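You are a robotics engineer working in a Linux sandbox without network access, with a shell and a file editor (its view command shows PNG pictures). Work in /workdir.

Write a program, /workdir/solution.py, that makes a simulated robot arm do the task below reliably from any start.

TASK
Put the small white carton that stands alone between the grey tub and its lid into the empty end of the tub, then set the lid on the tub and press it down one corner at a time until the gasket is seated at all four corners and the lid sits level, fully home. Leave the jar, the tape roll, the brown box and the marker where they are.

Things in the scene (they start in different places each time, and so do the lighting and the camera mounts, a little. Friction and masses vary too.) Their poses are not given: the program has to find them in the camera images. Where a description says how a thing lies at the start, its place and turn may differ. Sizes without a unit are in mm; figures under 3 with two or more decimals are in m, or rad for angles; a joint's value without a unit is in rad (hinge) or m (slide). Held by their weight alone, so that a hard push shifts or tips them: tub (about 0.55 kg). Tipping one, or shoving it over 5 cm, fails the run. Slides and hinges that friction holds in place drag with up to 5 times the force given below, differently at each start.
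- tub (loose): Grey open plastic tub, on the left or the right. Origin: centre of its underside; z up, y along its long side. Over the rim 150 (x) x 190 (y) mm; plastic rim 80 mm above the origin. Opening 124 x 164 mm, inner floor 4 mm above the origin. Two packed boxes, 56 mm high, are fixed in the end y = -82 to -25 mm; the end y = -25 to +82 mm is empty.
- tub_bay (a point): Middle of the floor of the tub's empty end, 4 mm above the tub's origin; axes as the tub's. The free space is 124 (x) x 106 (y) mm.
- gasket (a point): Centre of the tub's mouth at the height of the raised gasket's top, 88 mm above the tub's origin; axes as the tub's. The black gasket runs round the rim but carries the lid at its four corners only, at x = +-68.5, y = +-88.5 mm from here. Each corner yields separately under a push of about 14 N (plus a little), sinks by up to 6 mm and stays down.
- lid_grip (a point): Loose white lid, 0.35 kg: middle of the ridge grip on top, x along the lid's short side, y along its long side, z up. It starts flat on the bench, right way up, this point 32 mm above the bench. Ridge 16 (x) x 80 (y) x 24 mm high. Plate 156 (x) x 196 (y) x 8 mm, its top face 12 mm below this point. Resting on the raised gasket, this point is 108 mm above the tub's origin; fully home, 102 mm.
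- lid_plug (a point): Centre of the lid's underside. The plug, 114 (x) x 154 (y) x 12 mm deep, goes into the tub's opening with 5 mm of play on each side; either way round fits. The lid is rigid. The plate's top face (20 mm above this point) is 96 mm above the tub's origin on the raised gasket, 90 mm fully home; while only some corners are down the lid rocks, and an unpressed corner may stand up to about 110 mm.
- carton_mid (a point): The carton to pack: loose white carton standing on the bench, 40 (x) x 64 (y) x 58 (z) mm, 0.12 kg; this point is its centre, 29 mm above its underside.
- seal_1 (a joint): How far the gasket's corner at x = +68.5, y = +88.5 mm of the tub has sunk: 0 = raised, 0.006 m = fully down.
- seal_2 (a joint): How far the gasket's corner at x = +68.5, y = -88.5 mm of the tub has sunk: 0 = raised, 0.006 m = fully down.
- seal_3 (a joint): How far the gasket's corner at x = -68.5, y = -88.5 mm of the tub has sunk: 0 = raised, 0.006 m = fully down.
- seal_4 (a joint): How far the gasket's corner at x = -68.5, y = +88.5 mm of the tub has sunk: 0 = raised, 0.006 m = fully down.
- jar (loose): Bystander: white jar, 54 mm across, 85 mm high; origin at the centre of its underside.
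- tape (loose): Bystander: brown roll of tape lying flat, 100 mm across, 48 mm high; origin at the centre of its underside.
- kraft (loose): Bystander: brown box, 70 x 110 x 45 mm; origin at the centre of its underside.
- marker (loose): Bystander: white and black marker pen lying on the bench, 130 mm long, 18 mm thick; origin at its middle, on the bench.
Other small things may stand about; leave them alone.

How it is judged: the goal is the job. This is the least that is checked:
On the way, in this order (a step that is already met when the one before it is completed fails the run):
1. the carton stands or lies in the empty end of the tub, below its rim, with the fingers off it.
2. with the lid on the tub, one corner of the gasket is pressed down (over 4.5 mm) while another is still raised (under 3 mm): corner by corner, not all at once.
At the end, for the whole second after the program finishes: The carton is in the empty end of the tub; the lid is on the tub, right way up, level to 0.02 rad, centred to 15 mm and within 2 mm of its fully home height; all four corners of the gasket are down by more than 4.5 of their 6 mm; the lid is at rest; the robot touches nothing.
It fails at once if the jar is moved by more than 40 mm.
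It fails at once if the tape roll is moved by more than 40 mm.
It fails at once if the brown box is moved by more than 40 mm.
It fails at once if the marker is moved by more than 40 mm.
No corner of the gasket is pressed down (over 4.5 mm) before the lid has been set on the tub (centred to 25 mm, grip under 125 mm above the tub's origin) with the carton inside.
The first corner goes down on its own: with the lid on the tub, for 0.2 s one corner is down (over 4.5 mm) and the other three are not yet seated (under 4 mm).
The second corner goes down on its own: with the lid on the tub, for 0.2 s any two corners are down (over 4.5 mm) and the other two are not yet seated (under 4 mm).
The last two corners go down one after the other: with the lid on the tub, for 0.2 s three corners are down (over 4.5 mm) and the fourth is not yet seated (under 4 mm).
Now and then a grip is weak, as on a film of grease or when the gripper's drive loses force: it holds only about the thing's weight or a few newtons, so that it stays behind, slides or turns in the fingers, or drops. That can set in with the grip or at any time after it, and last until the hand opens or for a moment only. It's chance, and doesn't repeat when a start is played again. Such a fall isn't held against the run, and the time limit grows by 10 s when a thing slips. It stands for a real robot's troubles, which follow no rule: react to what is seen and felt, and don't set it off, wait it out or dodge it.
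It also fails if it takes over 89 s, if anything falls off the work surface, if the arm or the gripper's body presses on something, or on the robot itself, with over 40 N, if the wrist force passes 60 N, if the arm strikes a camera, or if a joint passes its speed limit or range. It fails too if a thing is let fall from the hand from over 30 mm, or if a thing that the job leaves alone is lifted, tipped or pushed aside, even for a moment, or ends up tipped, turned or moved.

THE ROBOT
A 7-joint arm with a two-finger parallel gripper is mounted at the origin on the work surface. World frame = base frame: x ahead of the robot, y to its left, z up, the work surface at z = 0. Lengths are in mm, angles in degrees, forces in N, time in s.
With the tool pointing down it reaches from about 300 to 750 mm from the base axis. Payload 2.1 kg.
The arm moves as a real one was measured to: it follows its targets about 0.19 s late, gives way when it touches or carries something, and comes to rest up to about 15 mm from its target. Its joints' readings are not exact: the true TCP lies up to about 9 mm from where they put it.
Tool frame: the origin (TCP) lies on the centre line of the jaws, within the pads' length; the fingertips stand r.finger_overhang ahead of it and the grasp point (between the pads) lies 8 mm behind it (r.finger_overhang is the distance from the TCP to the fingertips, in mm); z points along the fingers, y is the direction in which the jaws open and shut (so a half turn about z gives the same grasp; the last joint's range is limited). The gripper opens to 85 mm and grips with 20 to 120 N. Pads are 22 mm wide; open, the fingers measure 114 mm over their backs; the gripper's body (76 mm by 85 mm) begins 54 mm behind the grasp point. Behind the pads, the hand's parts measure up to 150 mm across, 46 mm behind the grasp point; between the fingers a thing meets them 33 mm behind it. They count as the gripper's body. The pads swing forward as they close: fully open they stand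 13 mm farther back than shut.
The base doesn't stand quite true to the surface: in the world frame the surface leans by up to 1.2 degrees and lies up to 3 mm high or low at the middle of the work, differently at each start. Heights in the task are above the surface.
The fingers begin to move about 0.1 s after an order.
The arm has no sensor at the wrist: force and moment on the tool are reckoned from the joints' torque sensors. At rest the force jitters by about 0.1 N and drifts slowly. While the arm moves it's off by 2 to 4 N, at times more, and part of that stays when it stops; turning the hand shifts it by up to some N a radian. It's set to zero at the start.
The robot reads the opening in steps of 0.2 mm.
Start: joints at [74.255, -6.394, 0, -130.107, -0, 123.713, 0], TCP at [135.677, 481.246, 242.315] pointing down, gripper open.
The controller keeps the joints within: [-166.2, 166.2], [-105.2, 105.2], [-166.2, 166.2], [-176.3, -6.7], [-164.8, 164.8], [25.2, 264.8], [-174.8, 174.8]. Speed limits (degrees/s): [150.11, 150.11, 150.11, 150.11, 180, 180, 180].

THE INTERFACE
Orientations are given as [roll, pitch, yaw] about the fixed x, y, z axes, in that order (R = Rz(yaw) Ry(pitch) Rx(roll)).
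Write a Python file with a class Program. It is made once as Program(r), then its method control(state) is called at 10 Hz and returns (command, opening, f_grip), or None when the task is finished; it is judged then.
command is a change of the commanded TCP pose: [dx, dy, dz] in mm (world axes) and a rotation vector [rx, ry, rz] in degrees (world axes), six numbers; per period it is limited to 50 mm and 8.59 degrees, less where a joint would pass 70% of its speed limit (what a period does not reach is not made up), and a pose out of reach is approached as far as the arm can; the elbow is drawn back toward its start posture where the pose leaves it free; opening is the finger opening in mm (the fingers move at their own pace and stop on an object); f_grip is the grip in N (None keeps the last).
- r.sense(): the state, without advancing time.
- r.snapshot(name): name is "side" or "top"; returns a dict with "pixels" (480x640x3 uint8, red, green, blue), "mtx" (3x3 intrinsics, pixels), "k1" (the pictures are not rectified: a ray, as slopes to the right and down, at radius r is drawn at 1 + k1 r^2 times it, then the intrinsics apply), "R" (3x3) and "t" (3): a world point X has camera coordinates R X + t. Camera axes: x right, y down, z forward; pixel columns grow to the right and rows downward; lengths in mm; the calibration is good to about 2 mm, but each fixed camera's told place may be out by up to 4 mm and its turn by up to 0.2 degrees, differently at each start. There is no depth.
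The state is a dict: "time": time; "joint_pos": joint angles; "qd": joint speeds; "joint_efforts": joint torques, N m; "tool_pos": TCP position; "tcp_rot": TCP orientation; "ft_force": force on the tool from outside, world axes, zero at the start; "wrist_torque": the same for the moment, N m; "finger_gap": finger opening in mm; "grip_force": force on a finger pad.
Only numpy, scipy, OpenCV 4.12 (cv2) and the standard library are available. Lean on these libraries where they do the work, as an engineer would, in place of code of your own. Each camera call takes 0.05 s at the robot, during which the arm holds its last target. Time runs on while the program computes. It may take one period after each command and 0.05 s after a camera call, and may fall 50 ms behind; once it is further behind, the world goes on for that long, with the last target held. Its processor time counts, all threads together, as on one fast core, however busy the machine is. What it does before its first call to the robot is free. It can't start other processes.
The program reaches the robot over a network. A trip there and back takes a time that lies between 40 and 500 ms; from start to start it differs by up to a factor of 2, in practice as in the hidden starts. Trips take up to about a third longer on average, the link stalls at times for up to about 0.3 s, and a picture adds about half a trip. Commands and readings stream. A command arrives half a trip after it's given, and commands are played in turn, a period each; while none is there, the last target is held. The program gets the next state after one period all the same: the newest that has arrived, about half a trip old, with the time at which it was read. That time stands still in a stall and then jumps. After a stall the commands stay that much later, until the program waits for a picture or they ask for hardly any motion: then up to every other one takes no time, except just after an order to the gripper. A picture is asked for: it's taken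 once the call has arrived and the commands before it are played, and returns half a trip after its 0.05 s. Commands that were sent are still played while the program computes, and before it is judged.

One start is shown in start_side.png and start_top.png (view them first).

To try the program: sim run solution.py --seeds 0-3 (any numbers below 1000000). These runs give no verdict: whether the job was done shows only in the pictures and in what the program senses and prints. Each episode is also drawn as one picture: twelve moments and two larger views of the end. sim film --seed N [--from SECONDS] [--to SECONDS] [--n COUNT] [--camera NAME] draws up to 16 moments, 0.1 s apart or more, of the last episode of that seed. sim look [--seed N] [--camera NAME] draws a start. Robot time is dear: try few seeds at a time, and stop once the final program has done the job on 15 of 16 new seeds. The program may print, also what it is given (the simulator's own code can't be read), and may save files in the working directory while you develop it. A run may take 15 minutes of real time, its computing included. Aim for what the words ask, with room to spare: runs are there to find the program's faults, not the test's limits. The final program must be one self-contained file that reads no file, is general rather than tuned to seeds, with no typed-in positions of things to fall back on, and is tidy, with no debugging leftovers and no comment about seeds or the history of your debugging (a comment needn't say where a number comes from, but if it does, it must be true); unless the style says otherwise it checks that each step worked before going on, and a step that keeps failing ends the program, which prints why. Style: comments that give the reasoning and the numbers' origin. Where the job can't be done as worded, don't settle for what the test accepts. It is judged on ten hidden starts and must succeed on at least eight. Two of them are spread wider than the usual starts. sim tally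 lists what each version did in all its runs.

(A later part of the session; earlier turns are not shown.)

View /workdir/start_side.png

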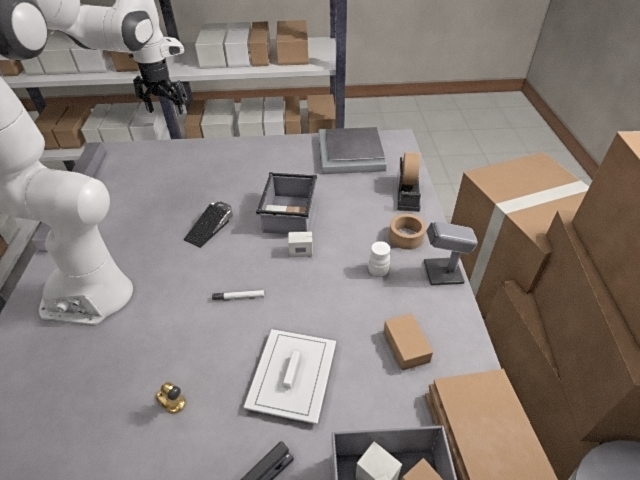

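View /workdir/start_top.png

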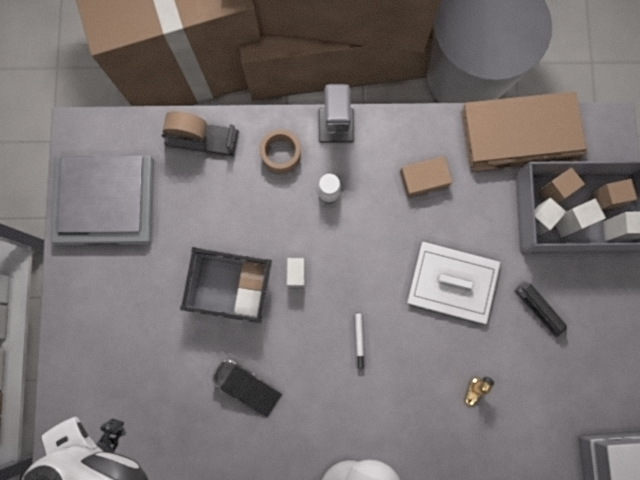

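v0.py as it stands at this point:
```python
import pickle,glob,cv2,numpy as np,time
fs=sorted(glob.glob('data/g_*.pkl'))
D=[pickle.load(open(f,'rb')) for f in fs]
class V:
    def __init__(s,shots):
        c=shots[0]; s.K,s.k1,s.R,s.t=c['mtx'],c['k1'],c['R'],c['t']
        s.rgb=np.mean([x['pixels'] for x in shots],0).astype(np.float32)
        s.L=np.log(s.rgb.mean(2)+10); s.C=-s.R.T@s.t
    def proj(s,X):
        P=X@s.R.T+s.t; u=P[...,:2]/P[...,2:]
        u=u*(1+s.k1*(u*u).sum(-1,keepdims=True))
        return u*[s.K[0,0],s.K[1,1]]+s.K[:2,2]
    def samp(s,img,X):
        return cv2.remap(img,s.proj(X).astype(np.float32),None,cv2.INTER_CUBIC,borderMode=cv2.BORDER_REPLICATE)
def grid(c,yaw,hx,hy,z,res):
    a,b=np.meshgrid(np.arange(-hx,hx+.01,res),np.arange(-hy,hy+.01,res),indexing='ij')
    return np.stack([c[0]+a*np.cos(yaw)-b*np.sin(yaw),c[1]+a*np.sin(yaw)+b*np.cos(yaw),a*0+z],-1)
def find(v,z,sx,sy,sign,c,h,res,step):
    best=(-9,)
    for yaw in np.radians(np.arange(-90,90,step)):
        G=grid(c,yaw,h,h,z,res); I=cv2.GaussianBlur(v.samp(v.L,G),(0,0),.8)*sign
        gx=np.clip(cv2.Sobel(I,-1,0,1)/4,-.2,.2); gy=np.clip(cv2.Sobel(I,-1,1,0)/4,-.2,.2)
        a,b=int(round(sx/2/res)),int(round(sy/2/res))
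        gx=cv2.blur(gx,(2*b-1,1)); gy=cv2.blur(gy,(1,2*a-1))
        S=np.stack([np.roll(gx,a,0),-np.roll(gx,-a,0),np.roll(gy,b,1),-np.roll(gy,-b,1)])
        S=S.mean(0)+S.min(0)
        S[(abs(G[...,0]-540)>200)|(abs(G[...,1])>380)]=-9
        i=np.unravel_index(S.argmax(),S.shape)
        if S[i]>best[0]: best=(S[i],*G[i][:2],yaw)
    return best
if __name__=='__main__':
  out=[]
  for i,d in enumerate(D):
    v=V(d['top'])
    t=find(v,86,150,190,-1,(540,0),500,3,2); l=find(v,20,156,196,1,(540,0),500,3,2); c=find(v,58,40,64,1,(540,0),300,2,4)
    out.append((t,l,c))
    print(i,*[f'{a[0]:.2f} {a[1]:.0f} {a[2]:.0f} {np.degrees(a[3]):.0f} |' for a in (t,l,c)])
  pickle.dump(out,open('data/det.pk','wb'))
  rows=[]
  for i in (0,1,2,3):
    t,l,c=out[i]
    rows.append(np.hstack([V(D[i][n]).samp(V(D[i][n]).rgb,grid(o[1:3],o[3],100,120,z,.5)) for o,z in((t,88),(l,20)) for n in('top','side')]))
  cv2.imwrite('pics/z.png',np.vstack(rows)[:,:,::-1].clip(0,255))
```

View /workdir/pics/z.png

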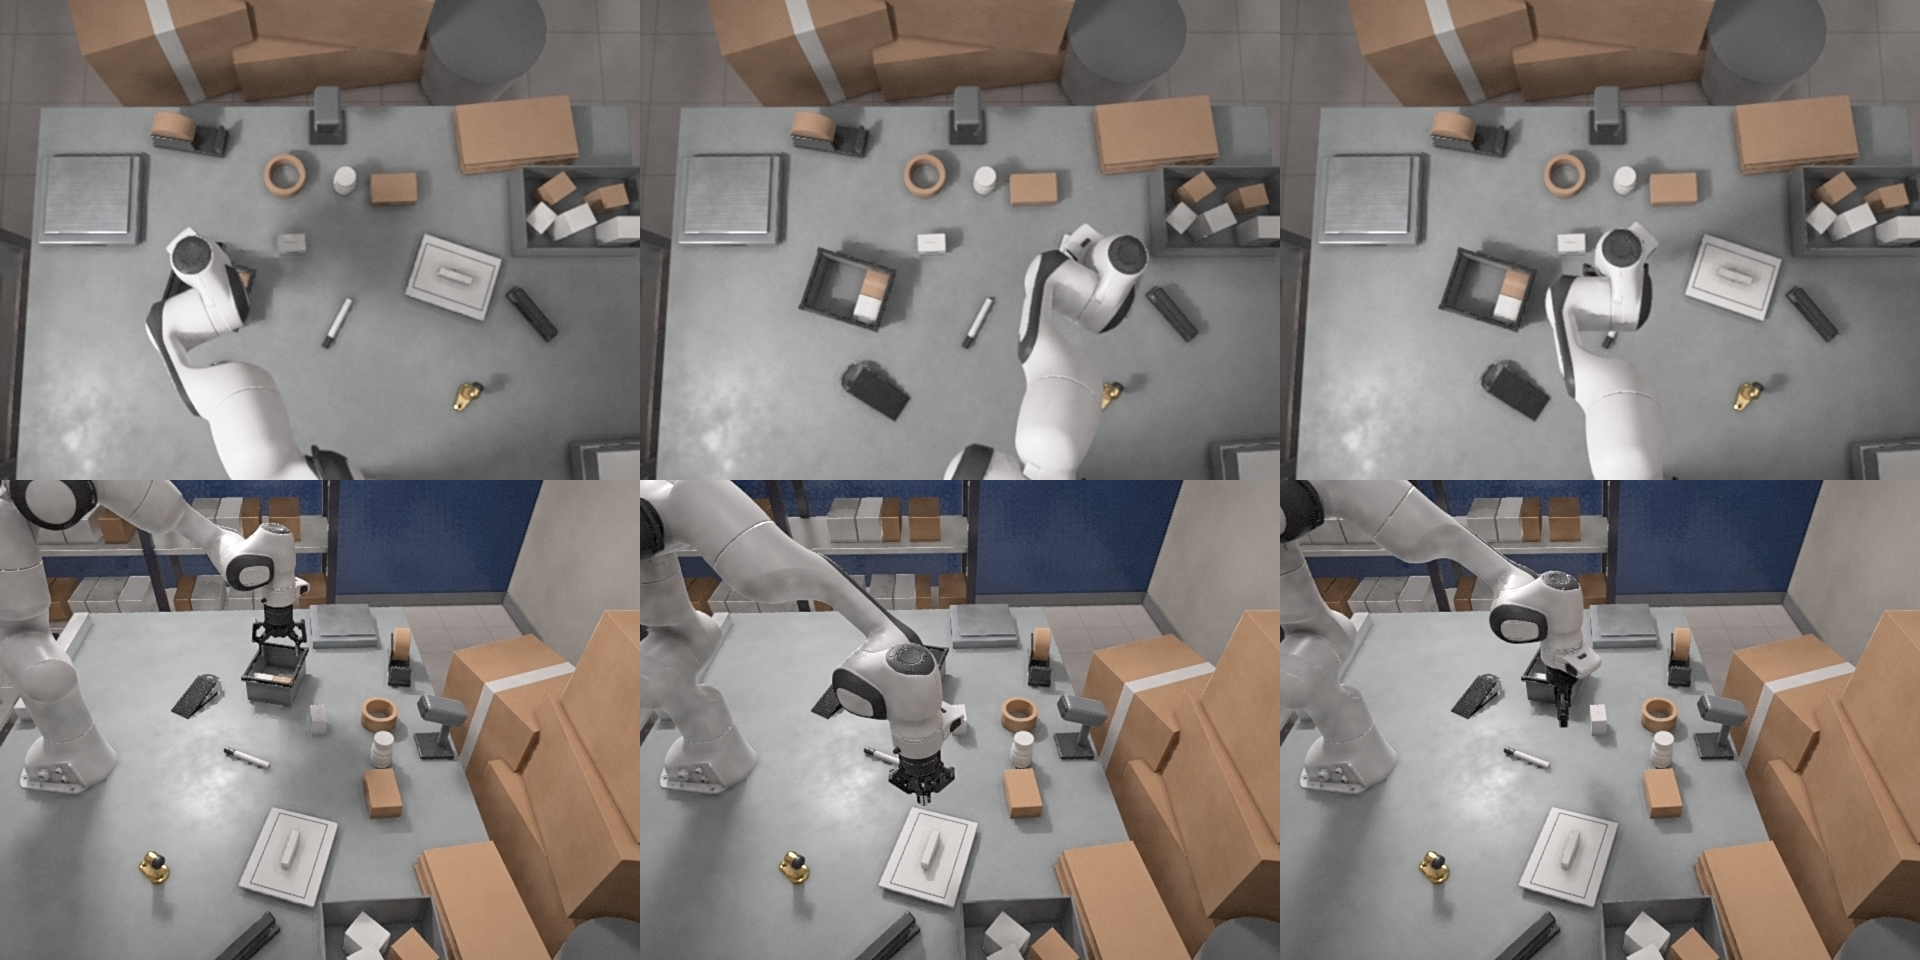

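```bash
cd /workdir; cat > vision.py <<'E'
from dataclasses import dataclass

import cv2
import numpy as np
from scipy.optimize import least_squares
from scipy.spatial.transform import Rotation

cv2.setNumThreads(1)  # processor time counts for all threads together, so more threads only add overhead

# Sizes in mm, from the task description unless marked otherwise.
CARTON = (40.0, 64.0, 58.0)
LID_HALF = (78.0, 98.0)
LID_LINE_HALF = (56.0, 86.0)    # dark rectangle printed on the lid, measured in rectified pictures
LID_ON_BENCH = 20.0             # height of the plate's top face: on the bench,
LID_RAISED, LID_HOME = 96.0, 90.0  # on the raised gasket, and fully home
TUB_HALF = (75.0, 95.0)
GASKET_HALF = (73.0, 93.0)      # outer edge of the gasket's strips, measured in rectified pictures
GASKET_TOP = 88.0
TUB_FLOOR = 4.0
BOXES_TOP = 60.0                # 56 mm boxes on the 4 mm floor
REACH = (300.0, 750.0)

BRIGHT, DARK, LINE = 1, -1, 0   # kinds of outline: brighter inside, darker inside, thin dark line


def rotation(yaw, tilt=(0.0, 0.0)):
    """Turn about z, then lean about the world's x and y; all in degrees."""
    return Rotation.from_euler("zxy", [yaw, *tilt], degrees=True).as_matrix()


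def place(pose, points):
    """World places of a body's points. A pose is [x, y, z, lean about x, lean about y, yaw]."""
    return np.asarray(points, float) @ rotation(pose[5], pose[3:5]).T + pose[:3]


def local(pose, points):
    return (np.asarray(points, float) - pose[:3]) @ rotation(pose[5], pose[3:5])


def wrap(angle, period=180.0):
    return (angle + period / 2) % period - period / 2


def resting(bench, x, y, yaw, height=0.0):
    """Pose of a point `height` above the bench. The bench is [z at the middle of the work, two leans]."""
    normal = rotation(0, bench[1:])[:, 2]
    z = bench[0] + height - normal[0] * (x - np.mean(REACH)) - normal[1] * y
    return np.array([x, y, z, bench[1], bench[2], yaw])


@dataclass
class Outline:
    """Sample points along a body's visible edges, in the body's frame."""
    points: np.ndarray
    along: np.ndarray
    outward: np.ndarray
    kind: np.ndarray

    def __add__(self, other):
        return Outline(*(np.concatenate([a, b]) for a, b in zip(vars(self).values(), vars(other).values())))

    def __getitem__(self, keep):
        return Outline(*(a[keep] for a in vars(self).values()))


def edge(start, end, outward, kind, count):
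    start, end = np.asarray(start, float), np.asarray(end, float)
    # The last 12% at each end is left out: corners are rounded by the blur.
    points = start + np.linspace(0.12, 0.88, count)[:, None] * (end - start)
    along = (end - start) / np.linalg.norm(end - start)
    return Outline(points, np.tile(along, (count, 1)), np.tile(outward, (count, 1)), np.full(count, kind))


def rectangle(half, z, kind, count):
    a, b = half
    return (edge((a, -b, z), (a, b, z), (1, 0, 0), kind, count) + edge((-a, -b, z), (-a, b, z), (-1, 0, 0), kind, count)
            + edge((-a, b, z), (a, b, z), (0, 1, 0), kind, count) + edge((-a, -b, z), (a, -b, z), (0, -1, 0), kind, count))


LID_OUTLINE = rectangle(LID_LINE_HALF, 0, LINE, 14) + rectangle(LID_HALF, 0, BRIGHT, 10)
TUB_OUTLINE = rectangle(GASKET_HALF, GASKET_TOP, DARK, 14)


class View:
    """One picture with its camera model. `fix` corrects the told mount: a shift (mm) and a turn (degrees)."""

    def __init__(self, shot, fix=np.zeros(6)):
        self.shot, self.fix = shot, fix
        self.rgb = shot["pixels"].astype(np.float32)
        self.grey = cv2.cvtColor(self.rgb, cv2.COLOR_RGB2GRAY)
        self.centre = -shot["R"].T @ shot["t"]

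    def project(self, points, fix=None):
        fix = self.fix if fix is None else fix
        turn = cv2.Rodrigues(np.radians(fix[3:]))[0] @ self.shot["R"]
        rays = (points - self.centre - fix[:3]) @ turn.T
        slopes = rays[..., :2] / rays[..., 2:]
        slopes = slopes * (1 + self.shot["k1"] * (slopes ** 2).sum(-1, keepdims=True))
        return slopes * self.shot["mtx"].diagonal()[:2] + self.shot["mtx"][:2, 2]

    def sample(self, pixels, image=None):
        return cv2.remap(self.grey if image is None else image, pixels.astype(np.float32), None,
                         cv2.INTER_CUBIC, borderMode=cv2.BORDER_REPLICATE)

    def patch(self, pose, xs, ys, z=0.0, image=None):
        """The picture rectified onto a plane of a body; rows follow xs, columns ys."""
        grid = np.stack([*np.meshgrid(xs, ys, indexing="ij"), np.full((len(xs), len(ys)), z)], -1)
        return self.sample(self.project(place(pose, grid)), image)

    def match(self, outline, pose, reach):
        """Find the outline's points in the picture: first one shift of up to `reach` pixels for the whole
        outline, which clutter can hardly imitate, then each point's own edge within 1.5 pixels of that."""
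        step = 0.25
        pixel = self.project(place(pose, outline.points))
        along = self.project(place(pose, outline.points + outline.along)) - pixel
        along /= np.linalg.norm(along, axis=1, keepdims=True)
        normal = along[:, ::-1] * [1, -1]
        outward = self.project(place(pose, outline.points + outline.outward)) - pixel
        normal *= np.sign((normal * outward).sum(1, keepdims=True))

        offsets = np.arange(-1.5 * reach - 4, 1.5 * reach + 4 + step, step)
        rays = pixel[:, None] + offsets[:, None] * normal[:, None]
        profile = np.mean([self.sample(rays + k * along[:, None]) for k in (-1.5, -0.5, 0.5, 1.5)], axis=0)
        inner, outer = np.roll(profile, 3, 1), np.roll(profile, -3, 1)
        flanks = np.roll(profile, 6, 1), np.roll(profile, -6, 1)
        is_line = outline.kind[:, None] == LINE
        response = np.where(is_line, np.mean(flanks, 0) - profile, outline.kind[:, None] * (inner - outer))
        # Contrast relative to the local brightness does not depend on the lighting. A line needs both flanks.
        contrast = np.where(is_line, 2 * (np.min(flanks, 0) - profile), response) / ((inner + outer) / 2 + 10)

        axis = np.arange(-reach, reach + 0.1, 0.5)
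        shifts = np.stack(np.meshgrid(axis, axis), -1).reshape(-1, 2)
        rows = np.arange(len(pixel))[:, None]
        index = np.rint((normal @ shifts.T - offsets[0]) / step).astype(int)
        best = np.tanh(contrast.clip(0) / 0.3)[rows, index].sum(0).argmax()
        window = index[:, best, None] + np.arange(-6, 7)
        peak = response[rows, window].argmax(1)
        at = window[rows[:, 0], peak]
        found = (peak > 0) & (peak < 12) & (contrast[rows[:, 0], at] > 0.06)
        before, top, after = (response[rows[:, 0], at + k] for k in (-1, 0, 1))
        fraction = (after - before) / (2 * np.maximum(2 * top - before - after, 1e-6))
        pixel = pixel + (offsets[at] + step * fraction.clip(-1, 1))[:, None] * normal
        return Match(outline.points[found], pixel[found], normal[found], len(found))


@dataclass
class Match:
    points: np.ndarray
    pixels: np.ndarray
    normals: np.ndarray
    sought: int

    def errors(self, view, pose, fix=None):
        return ((view.project(place(pose, self.points), fix) - self.pixels) * self.normals).sum(1)

    def support(self, view, pose):
        """Share of the outline that was found within a pixel of where the pose puts it."""
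        return (abs(self.errors(view, pose)) < 1).sum() / self.sought


def solve(errors, start, prior, sigma):
    """Least squares on pixel errors (0.5 pixel of noise, outliers damped) and a Gaussian prior."""
    def residuals(x):
        e = errors(prior + x * sigma) / 0.5
        return np.concatenate([e / (1 + e ** 2 / 2) ** 0.25, x])
    return prior + sigma * least_squares(residuals, (start - prior) / sigma, method="lm", max_nfev=6 * len(prior) + 6,
                                         x_scale=1.0, ftol=1e-3).x


def refine(views, outline, guess, sigma, reach=6):
    """Fit a pose to the pictures, `sigma` being how far each of its six parts may be from the guess.
    Returns the pose and its support in each picture."""
    pose = guess
    for r in (reach, 1.5, 1):
        matches = [view.match(outline, pose, r) for view in views]
        pose = solve(lambda p: np.concatenate([m.errors(v, p) for m, v in zip(matches, views)]),
                     pose, guess, np.asarray(sigma, float))
    return pose, [m.support(v, pose) for m, v in zip(matches, views)]


def search(view, bench, size, height, kind, res, allowed=None, count=1):
    """Poses of the `count` best rectangles of this size, `height` above the bench and within the arm's reach."""
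    axis = np.arange(-480, 481, res)
    middle = len(axis) // 2
    frame = resting(bench, np.mean(REACH), 0, 0, height)
    # Rows are world x, of which only the arm's reach plus half a tub is needed.
    xs = axis[abs(axis) < 330]
    image = kind * np.log(view.patch(frame, xs, axis).clip(0) + 10)
    x, y = np.meshgrid(frame[0] + xs, axis, indexing="ij")
    # Nothing that has to be handled lies out of reach, or beside or behind the robot's base.
    usable = (np.hypot(x, y) < REACH[1] + 20) & (x > REACH[0]) & (abs(y) < 400)
    if allowed is not None:
        usable &= allowed(np.stack([x, y, np.full_like(x, frame[2])], -1))
    best, best_yaw = np.full(image.shape, -1.0, np.float32), np.zeros(image.shape)
    # The yaw step moves the rectangle's corners by about one cell.
    for yaw in np.linspace(0, 90, int(np.pi / 4 * max(size) / res / 1.2), endpoint=False):
        warp = cv2.getRotationMatrix2D((float(middle), len(xs) / 2), -yaw, 1)
        warp[1, 2] += middle - len(xs) / 2
        turned = cv2.warpAffine(image, warp, (len(axis), len(axis)), borderMode=cv2.BORDER_REPLICATE)
        # Gradients saturate, so that a whole weak outline beats part of a strong one.
        gx, gy = (cv2.Sobel(turned, -1, *d, scale=0.25).clip(-0.25, 0.25) for d in ((0, 1), (1, 0)))
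        for quarter, (sx, sy) in enumerate((size, size[::-1])):
            a, b = round(sx / 2 / res), round(sy / 2 / res)
            ex, ey = cv2.blur(gx, (2 * b - 1, 1)), cv2.blur(gy, (1, 2 * a - 1))
            sides = np.roll(ex, a, 0), -np.roll(ex, -a, 0), np.roll(ey, b, 1), -np.roll(ey, -b, 1)
            score = sum(sides) / 4 + np.minimum(np.minimum(*sides[:2]), np.minimum(*sides[2:]))
            score = cv2.warpAffine(score, warp, image.shape[::-1], flags=cv2.WARP_INVERSE_MAP | cv2.INTER_LINEAR)
            best_yaw[score > best] = wrap(yaw + 90 * quarter)
            np.maximum(best, score, out=best)
    poses = []
    for _ in range(count):
        i = np.unravel_index(np.where(usable, best, -2).argmax(), best.shape)
        poses.append(resting(bench, x[i], y[i], best_yaw[i], height))
        usable &= np.hypot(x - x[i], y - y[i]) > min(size) * 0.7
    return poses
E
cat > t1.py <<'E'
import pickle,glob,time
from vision import *
np.set_printoptions(precision=2,suppress=True,linewidth=200)
D=[pickle.load(open(f,'rb')) for f in sorted(glob.glob('data/g_*.pkl'))]
B=np.zeros(3); acc={}
for i,d in enumerate(D):
    t0=time.process_time()
    top,side=View(d['top'][0]),View(d['side'][0])
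    tub=search(top,B,(146,186),88,DARK,4)[0]; tub[2]-=88
    lid=search(top,B,(156,196),20,BRIGHT,4)[0]
    cs=search(top,B,(40,64),58,BRIGHT,2.5,lambda P:(abs(local(tub,P)[...,:2])>(85,105)).any(-1)&(abs(local(lid,P)[...,:2])>(85,105)).any(-1),3)
    t1=time.process_time()
    S=(20,20,8,1,1,5)
    tub,st=refine([top,side],TUB_OUTLINE,tub,S,8); lid,sl=refine([top,side],LID_OUTLINE,lid,S,8)
    C=rectangle((20,32),0,BRIGHT,6)
    cc=[refine([top,side],C,c,S,8) for c in cs]
    print(i,'%.2f %.2f'%(t1-t0,time.process_time()-t1),tub,np.array(st),lid,np.array(sl),cc[0][0][[0,1,2,5]],np.array([c[1] for c in cc]).ravel())
    for nm,O,p in(('tub',TUB_OUTLINE,tub),('lid',LID_OUTLINE,lid)):
      for vn,v in(('top',top),('side',side)):
        for k in set(O.kind):
          for o in ((1,0,0),(-1,0,0),(0,1,0),(0,-1,0)):
            m=v.match(O[(O.kind==k)&(O.outward==o).all(1)],p,0.1)
            if len(m.points)>3: acc.setdefault((nm,vn,int(k),o,bool(p[1]>0)),[]).append(-np.median(m.errors(v,p)))
for k in sorted(acc): print(k,len(acc[k]),'%.2f %.2f'%(np.mean(acc[k]),np.std(acc[k])))
E
python3 t1.py
```

```text
0 0.41 0.15 [ 467.24 -284.67  -18.65    0.02   -0.41   15.25] [0.91 0.52] [525.53 342.71   7.44   1.21   0.7  -22.82] [0.99 0.93] [579.76 -92.43  43.72  -8.91] [0.79 1.   0.46 0.33 0.38 0.29]
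1 0.37 0.16 [481.42 299.83  -0.51   1.72  -1.27 -17.04] [0.93 0.84] [ 509.69 -281.74   15.97    1.36    0.11  -19.22] [0.55 1.  ] [590.98 107.08  59.3    1.82] [1.   0.5  0.46 0.25 0.71 0.29]
2 0.49 0.19 [ 520.43 -246.34   -6.49    1.42   -0.49    3.08] [1. 1.] [433.37 125.89  13.73   0.26  -1.01  71.65] [1.   0.99] [520.83 -55.34  53.26  79.12] [1.   0.96 0.5  0.38 0.54 0.54]
3 0.45 0.20 [ 573.48 -221.97  -13.02    0.41    0.77   -7.64] [0.98 0.79] [463.68 278.71  24.57   1.41  -0.1  -26.13] [1.   0.99] [556.78  79.47  58.1  -61.42] [1.   1.   0.58 0.46 0.5  0.5 ]
4 0.45 0.14 [567.32 171.22  -0.63   1.84  -0.75 -13.82] [1.   0.91] [ 589.33 -217.19   18.78    0.51   -0.71  -51.36] [1. 1.] [539.39   6.58  58.85  31.05] [1.   1.   0.54 0.42 0.42 0.38]
5 0.46 0.20 [548.53 151.06  -0.83   1.53   0.32 -14.43] [0.98 1.  ] [ 542.37 -147.03   23.53    0.21    0.03  -84.4 ] [1. 1.] [643.24  12.68  60.64  59.71] [1.   1.   0.42 0.38 0.42 0.42]
6 0.44 0.16 [ 489.13 -246.87   -9.54   -0.46   -0.52   -9.44] [0.95 0.95] [611.01 203.77  27.05   1.05  -0.07  -1.47] [1.   0.98] [460.29 -41.68  59.09 -13.67] [1.   0.83 0.54 0.5  0.54 0.25]
7 0.49 0.22 [513.2  218.61   3.69   1.12   0.02  -4.32] [0.96 0.57] [ 527.01 -258.27   27.19   -0.35    0.81  -53.79] [1. 1.] [603.53 -73.66  63.45 -64.94] [0.83 1.   0.58 0.38 0.25 0.38]
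8 0.46 0.16 [520.67 300.55  -9.04   1.42   0.89  10.03] [0.98 1.  ] [ 539.86 -278.83   16.65    0.47    0.25  -27.95] [1. 1.] [524.85  39.83  54.15 -56.23] [0.96 0.92 0.58 0.42 0.38 0.25]
9 0.43 0.21 [ 577.21 -127.57   -1.62    1.36    0.69    9.28] [1.   0.52] [470.19 143.91  13.74   0.11  -0.   -33.58] [1.  0.5] [428.05 -87.12  62.64 -49.67] [0.79 0.5  0.58 0.21 0.12 0.38]
10 0.43 0.16 [528.93 239.81   7.59   2.02   1.13 -12.23] [1. 1.] [ 595.6  -271.1    24.98    0.09    0.58   64.39] [1. 1.] [509.6  -73.51  65.33  83.3 ] [0.92 1.   0.67 0.54 0.25 0.46]
11 0.42 0.16 [ 503.34 -273.95   -1.36    1.08   -0.81  -11.06] [0.61 0.96] [428.13 263.89  20.23  -0.62   0.63 -35.7 ] [1.  0.4] [ 642.73 -132.35   63.56  -47.55] [1.   0.96 0.5  0.38 0.46 0.25]
12 0.38 0.15 [494.26 263.5   -4.45   0.95  -1.04 -15.93] [0.96 0.57] [ 462.23 -241.93   18.62    0.29   -0.42   13.23] [0.5 1. ] [463.44  36.12  56.69  85.21] [0.75 0.5  0.54 0.17 0.5  0.21]
13 0.35 0.14 [ 560.36 -200.29   -3.69    1.6     0.58   -8.32] [0.61 0.62] [664.49 272.85  20.02   0.69   0.17 -33.59] [1.   0.52] [657.62 -50.01  56.2    2.75] [1.   0.5  0.62 0.21 0.25 0.17]
14 0.36 0.16 [ 583.14 -165.32   -7.95    1.31   -1.57   12.39] [0.79 1.  ] [631.07 197.97  12.84   0.3   -0.88  20.67] [1.   0.95] [507.21  74.23  50.59  72.99] [1.   0.79 0.58 0.46 0.5  0.21]
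15 0.39 0.16 [570.64 200.86  -7.7    2.18  -0.71 -15.94] [0.95 1.  ] [ 598.38 -249.93    9.87    1.22   -0.29  -13.13] [1. 1.] [517.06 -44.48  50.84  68.82] [1.   1.   0.54 0.17 0.5  0.29]
16 0.44 0.18 [543.1  245.77  -6.08   2.11  -0.61  -4.69] [0.96 0.98] [ 538.44 -206.33    9.93    1.14   -0.68   83.85] [0.98 0.79] [462.59 -16.94  50.7   20.61] [1.   0.96 0.62 0.17 0.42 0.29]
17 0.43 0.16 [ 493.94 -199.77    1.23    0.94   -0.44   -5.32] [1.   0.95] [461.18 137.45  21.85   0.13  -0.17  -7.  ] [1.   0.97] [687.68  71.55  61.46 -43.12] [0.92 1.   0.5  0.58 0.5  0.29]
18 0.49 0.19 [ 479.11 -154.61   -0.91    1.69   -0.7   -14.38] [0.96 1.  ] [571.76 276.17  27.98   0.57  -0.58  82.02] [1.   0.92] [518.77  78.41  63.25  70.87] [0.79 1.   0.67 0.54 0.54 0.42]
19 0.46 0.20 [ 601.47 -200.47  -11.06    2.6    -0.88  -15.07] [0.8 1. ] [611.39 224.31  18.83   1.34  -0.49  43.75] [1.   0.95] [634.13  10.18  54.07 -59.22] [1.   1.   0.62 0.42 0.33 0.21]
('lid', 'side', 0, (-1, 0, 0), False) 9 0.06 0.34
('lid', 'side', 0, (-1, 0, 0), True) 10 0.13 0.53
('lid', 'side', 0, (0, -1, 0), False) 8 -0.03 0.32
('lid', 'side', 0, (0, -1, 0), True) 10 -0.14 0.34
('lid', 'side', 0, (0, 1, 0), False) 9 0.21 0.33
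('lid', 'side', 0, (0, 1, 0), True) 11 -0.05 0.39
('lid', 'side', 0, (1, 0, 0), False) 9 -0.03 0.34
('lid', 'side', 0, (1, 0, 0), True) 10 -0.18 0.64
('lid', 'side', 1, (-1, 0, 0), False) 9 -0.02 0.26
('lid', 'side', 1, (-1, 0, 0), True) 10 0.33 0.52
('lid', 'side', 1, (0, -1, 0), False) 9 0.29 0.49
('lid', 'side', 1, (0, -1, 0), True) 10 0.42 0.32
('lid', 'side', 1, (0, 1, 0), False) 9 -0.35 0.28
('lid', 'side', 1, (0, 1, 0), True) 10 -0.24 0.23
('lid', 'side', 1, (1, 0, 0), False) 9 0.04 0.30
('lid', 'side', 1, (1, 0, 0), True) 10 -0.09 0.54
('lid', 'top', 0, (-1, 0, 0), False) 8 -0.21 0.43
('lid', 'top', 0, (-1, 0, 0), True) 11 -0.04 0.23
('lid', 'top', 0, (0, -1, 0), False) 9 0.17 0.28
('lid', 'top', 0, (0, -1, 0), True) 11 0.14 0.16
('lid', 'top', 0, (0, 1, 0), False) 9 0.30 0.40
('lid', 'top', 0, (0, 1, 0), True) 11 0.33 0.17
('lid', 'top', 0, (1, 0, 0), False) 8 0.22 0.46
('lid', 'top', 0, (1, 0, 0), True) 11 0.07 0.16
('lid', 'top', 1, (-1, 0, 0), False) 8 -0.13 0.37
('lid', 'top', 1, (-1, 0, 0), True) 11 0.00 0.30
('lid', 'top', 1, (0, -1, 0), False) 9 -0.16 0.41
('lid', 'top', 1, (0, -1, 0), True) 11 0.01 0.21
('lid', 'top', 1, (0, 1, 0), False) 9 0.16 0.52
('lid', 'top', 1, (0, 1, 0), True) 11 0.02 0.13
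('lid', 'top', 1, (1, 0, 0), False) 8 0.12 0.47
('lid', 'top', 1, (1, 0, 0), True) 11 0.01 0.19
('tub', 'side', -1, (-1, 0, 0), False) 10 0.34 0.42
('tub', 'side', -1, (-1, 0, 0), True) 9 -0.11 0.59
('tub', 'side', -1, (0, -1, 0), False) 11 0.16 0.14
('tub', 'side', -1, (0, -1, 0), True) 9 0.06 0.17
('tub', 'side', -1, (0, 1, 0), False) 10 0.02 0.10
('tub', 'side', -1, (0, 1, 0), True) 9 0.02 0.18
('tub', 'side', -1, (1, 0, 0), False) 9 0.07 0.35
('tub', 'side', -1, (1, 0, 0), True) 8 0.11 0.64
('tub', 'top', -1, (-1, 0, 0), False) 11 0.03 0.42
('tub', 'top', -1, (-1, 0, 0), True) 9 0.23 0.42
('tub', 'top', -1, (0, -1, 0), False) 11 0.10 0.18
('tub', 'top', -1, (0, -1, 0), True) 9 0.10 0.21
('tub', 'top', -1, (0, 1, 0), False) 11 0.36 0.41
('tub', 'top', -1, (0, 1, 0), True) 9 0.11 0.25
('tub', 'top', -1, (1, 0, 0), False) 11 0.32 0.55
('tub', 'top', -1, (1, 0, 0), True) 9 0.09 0.39
```

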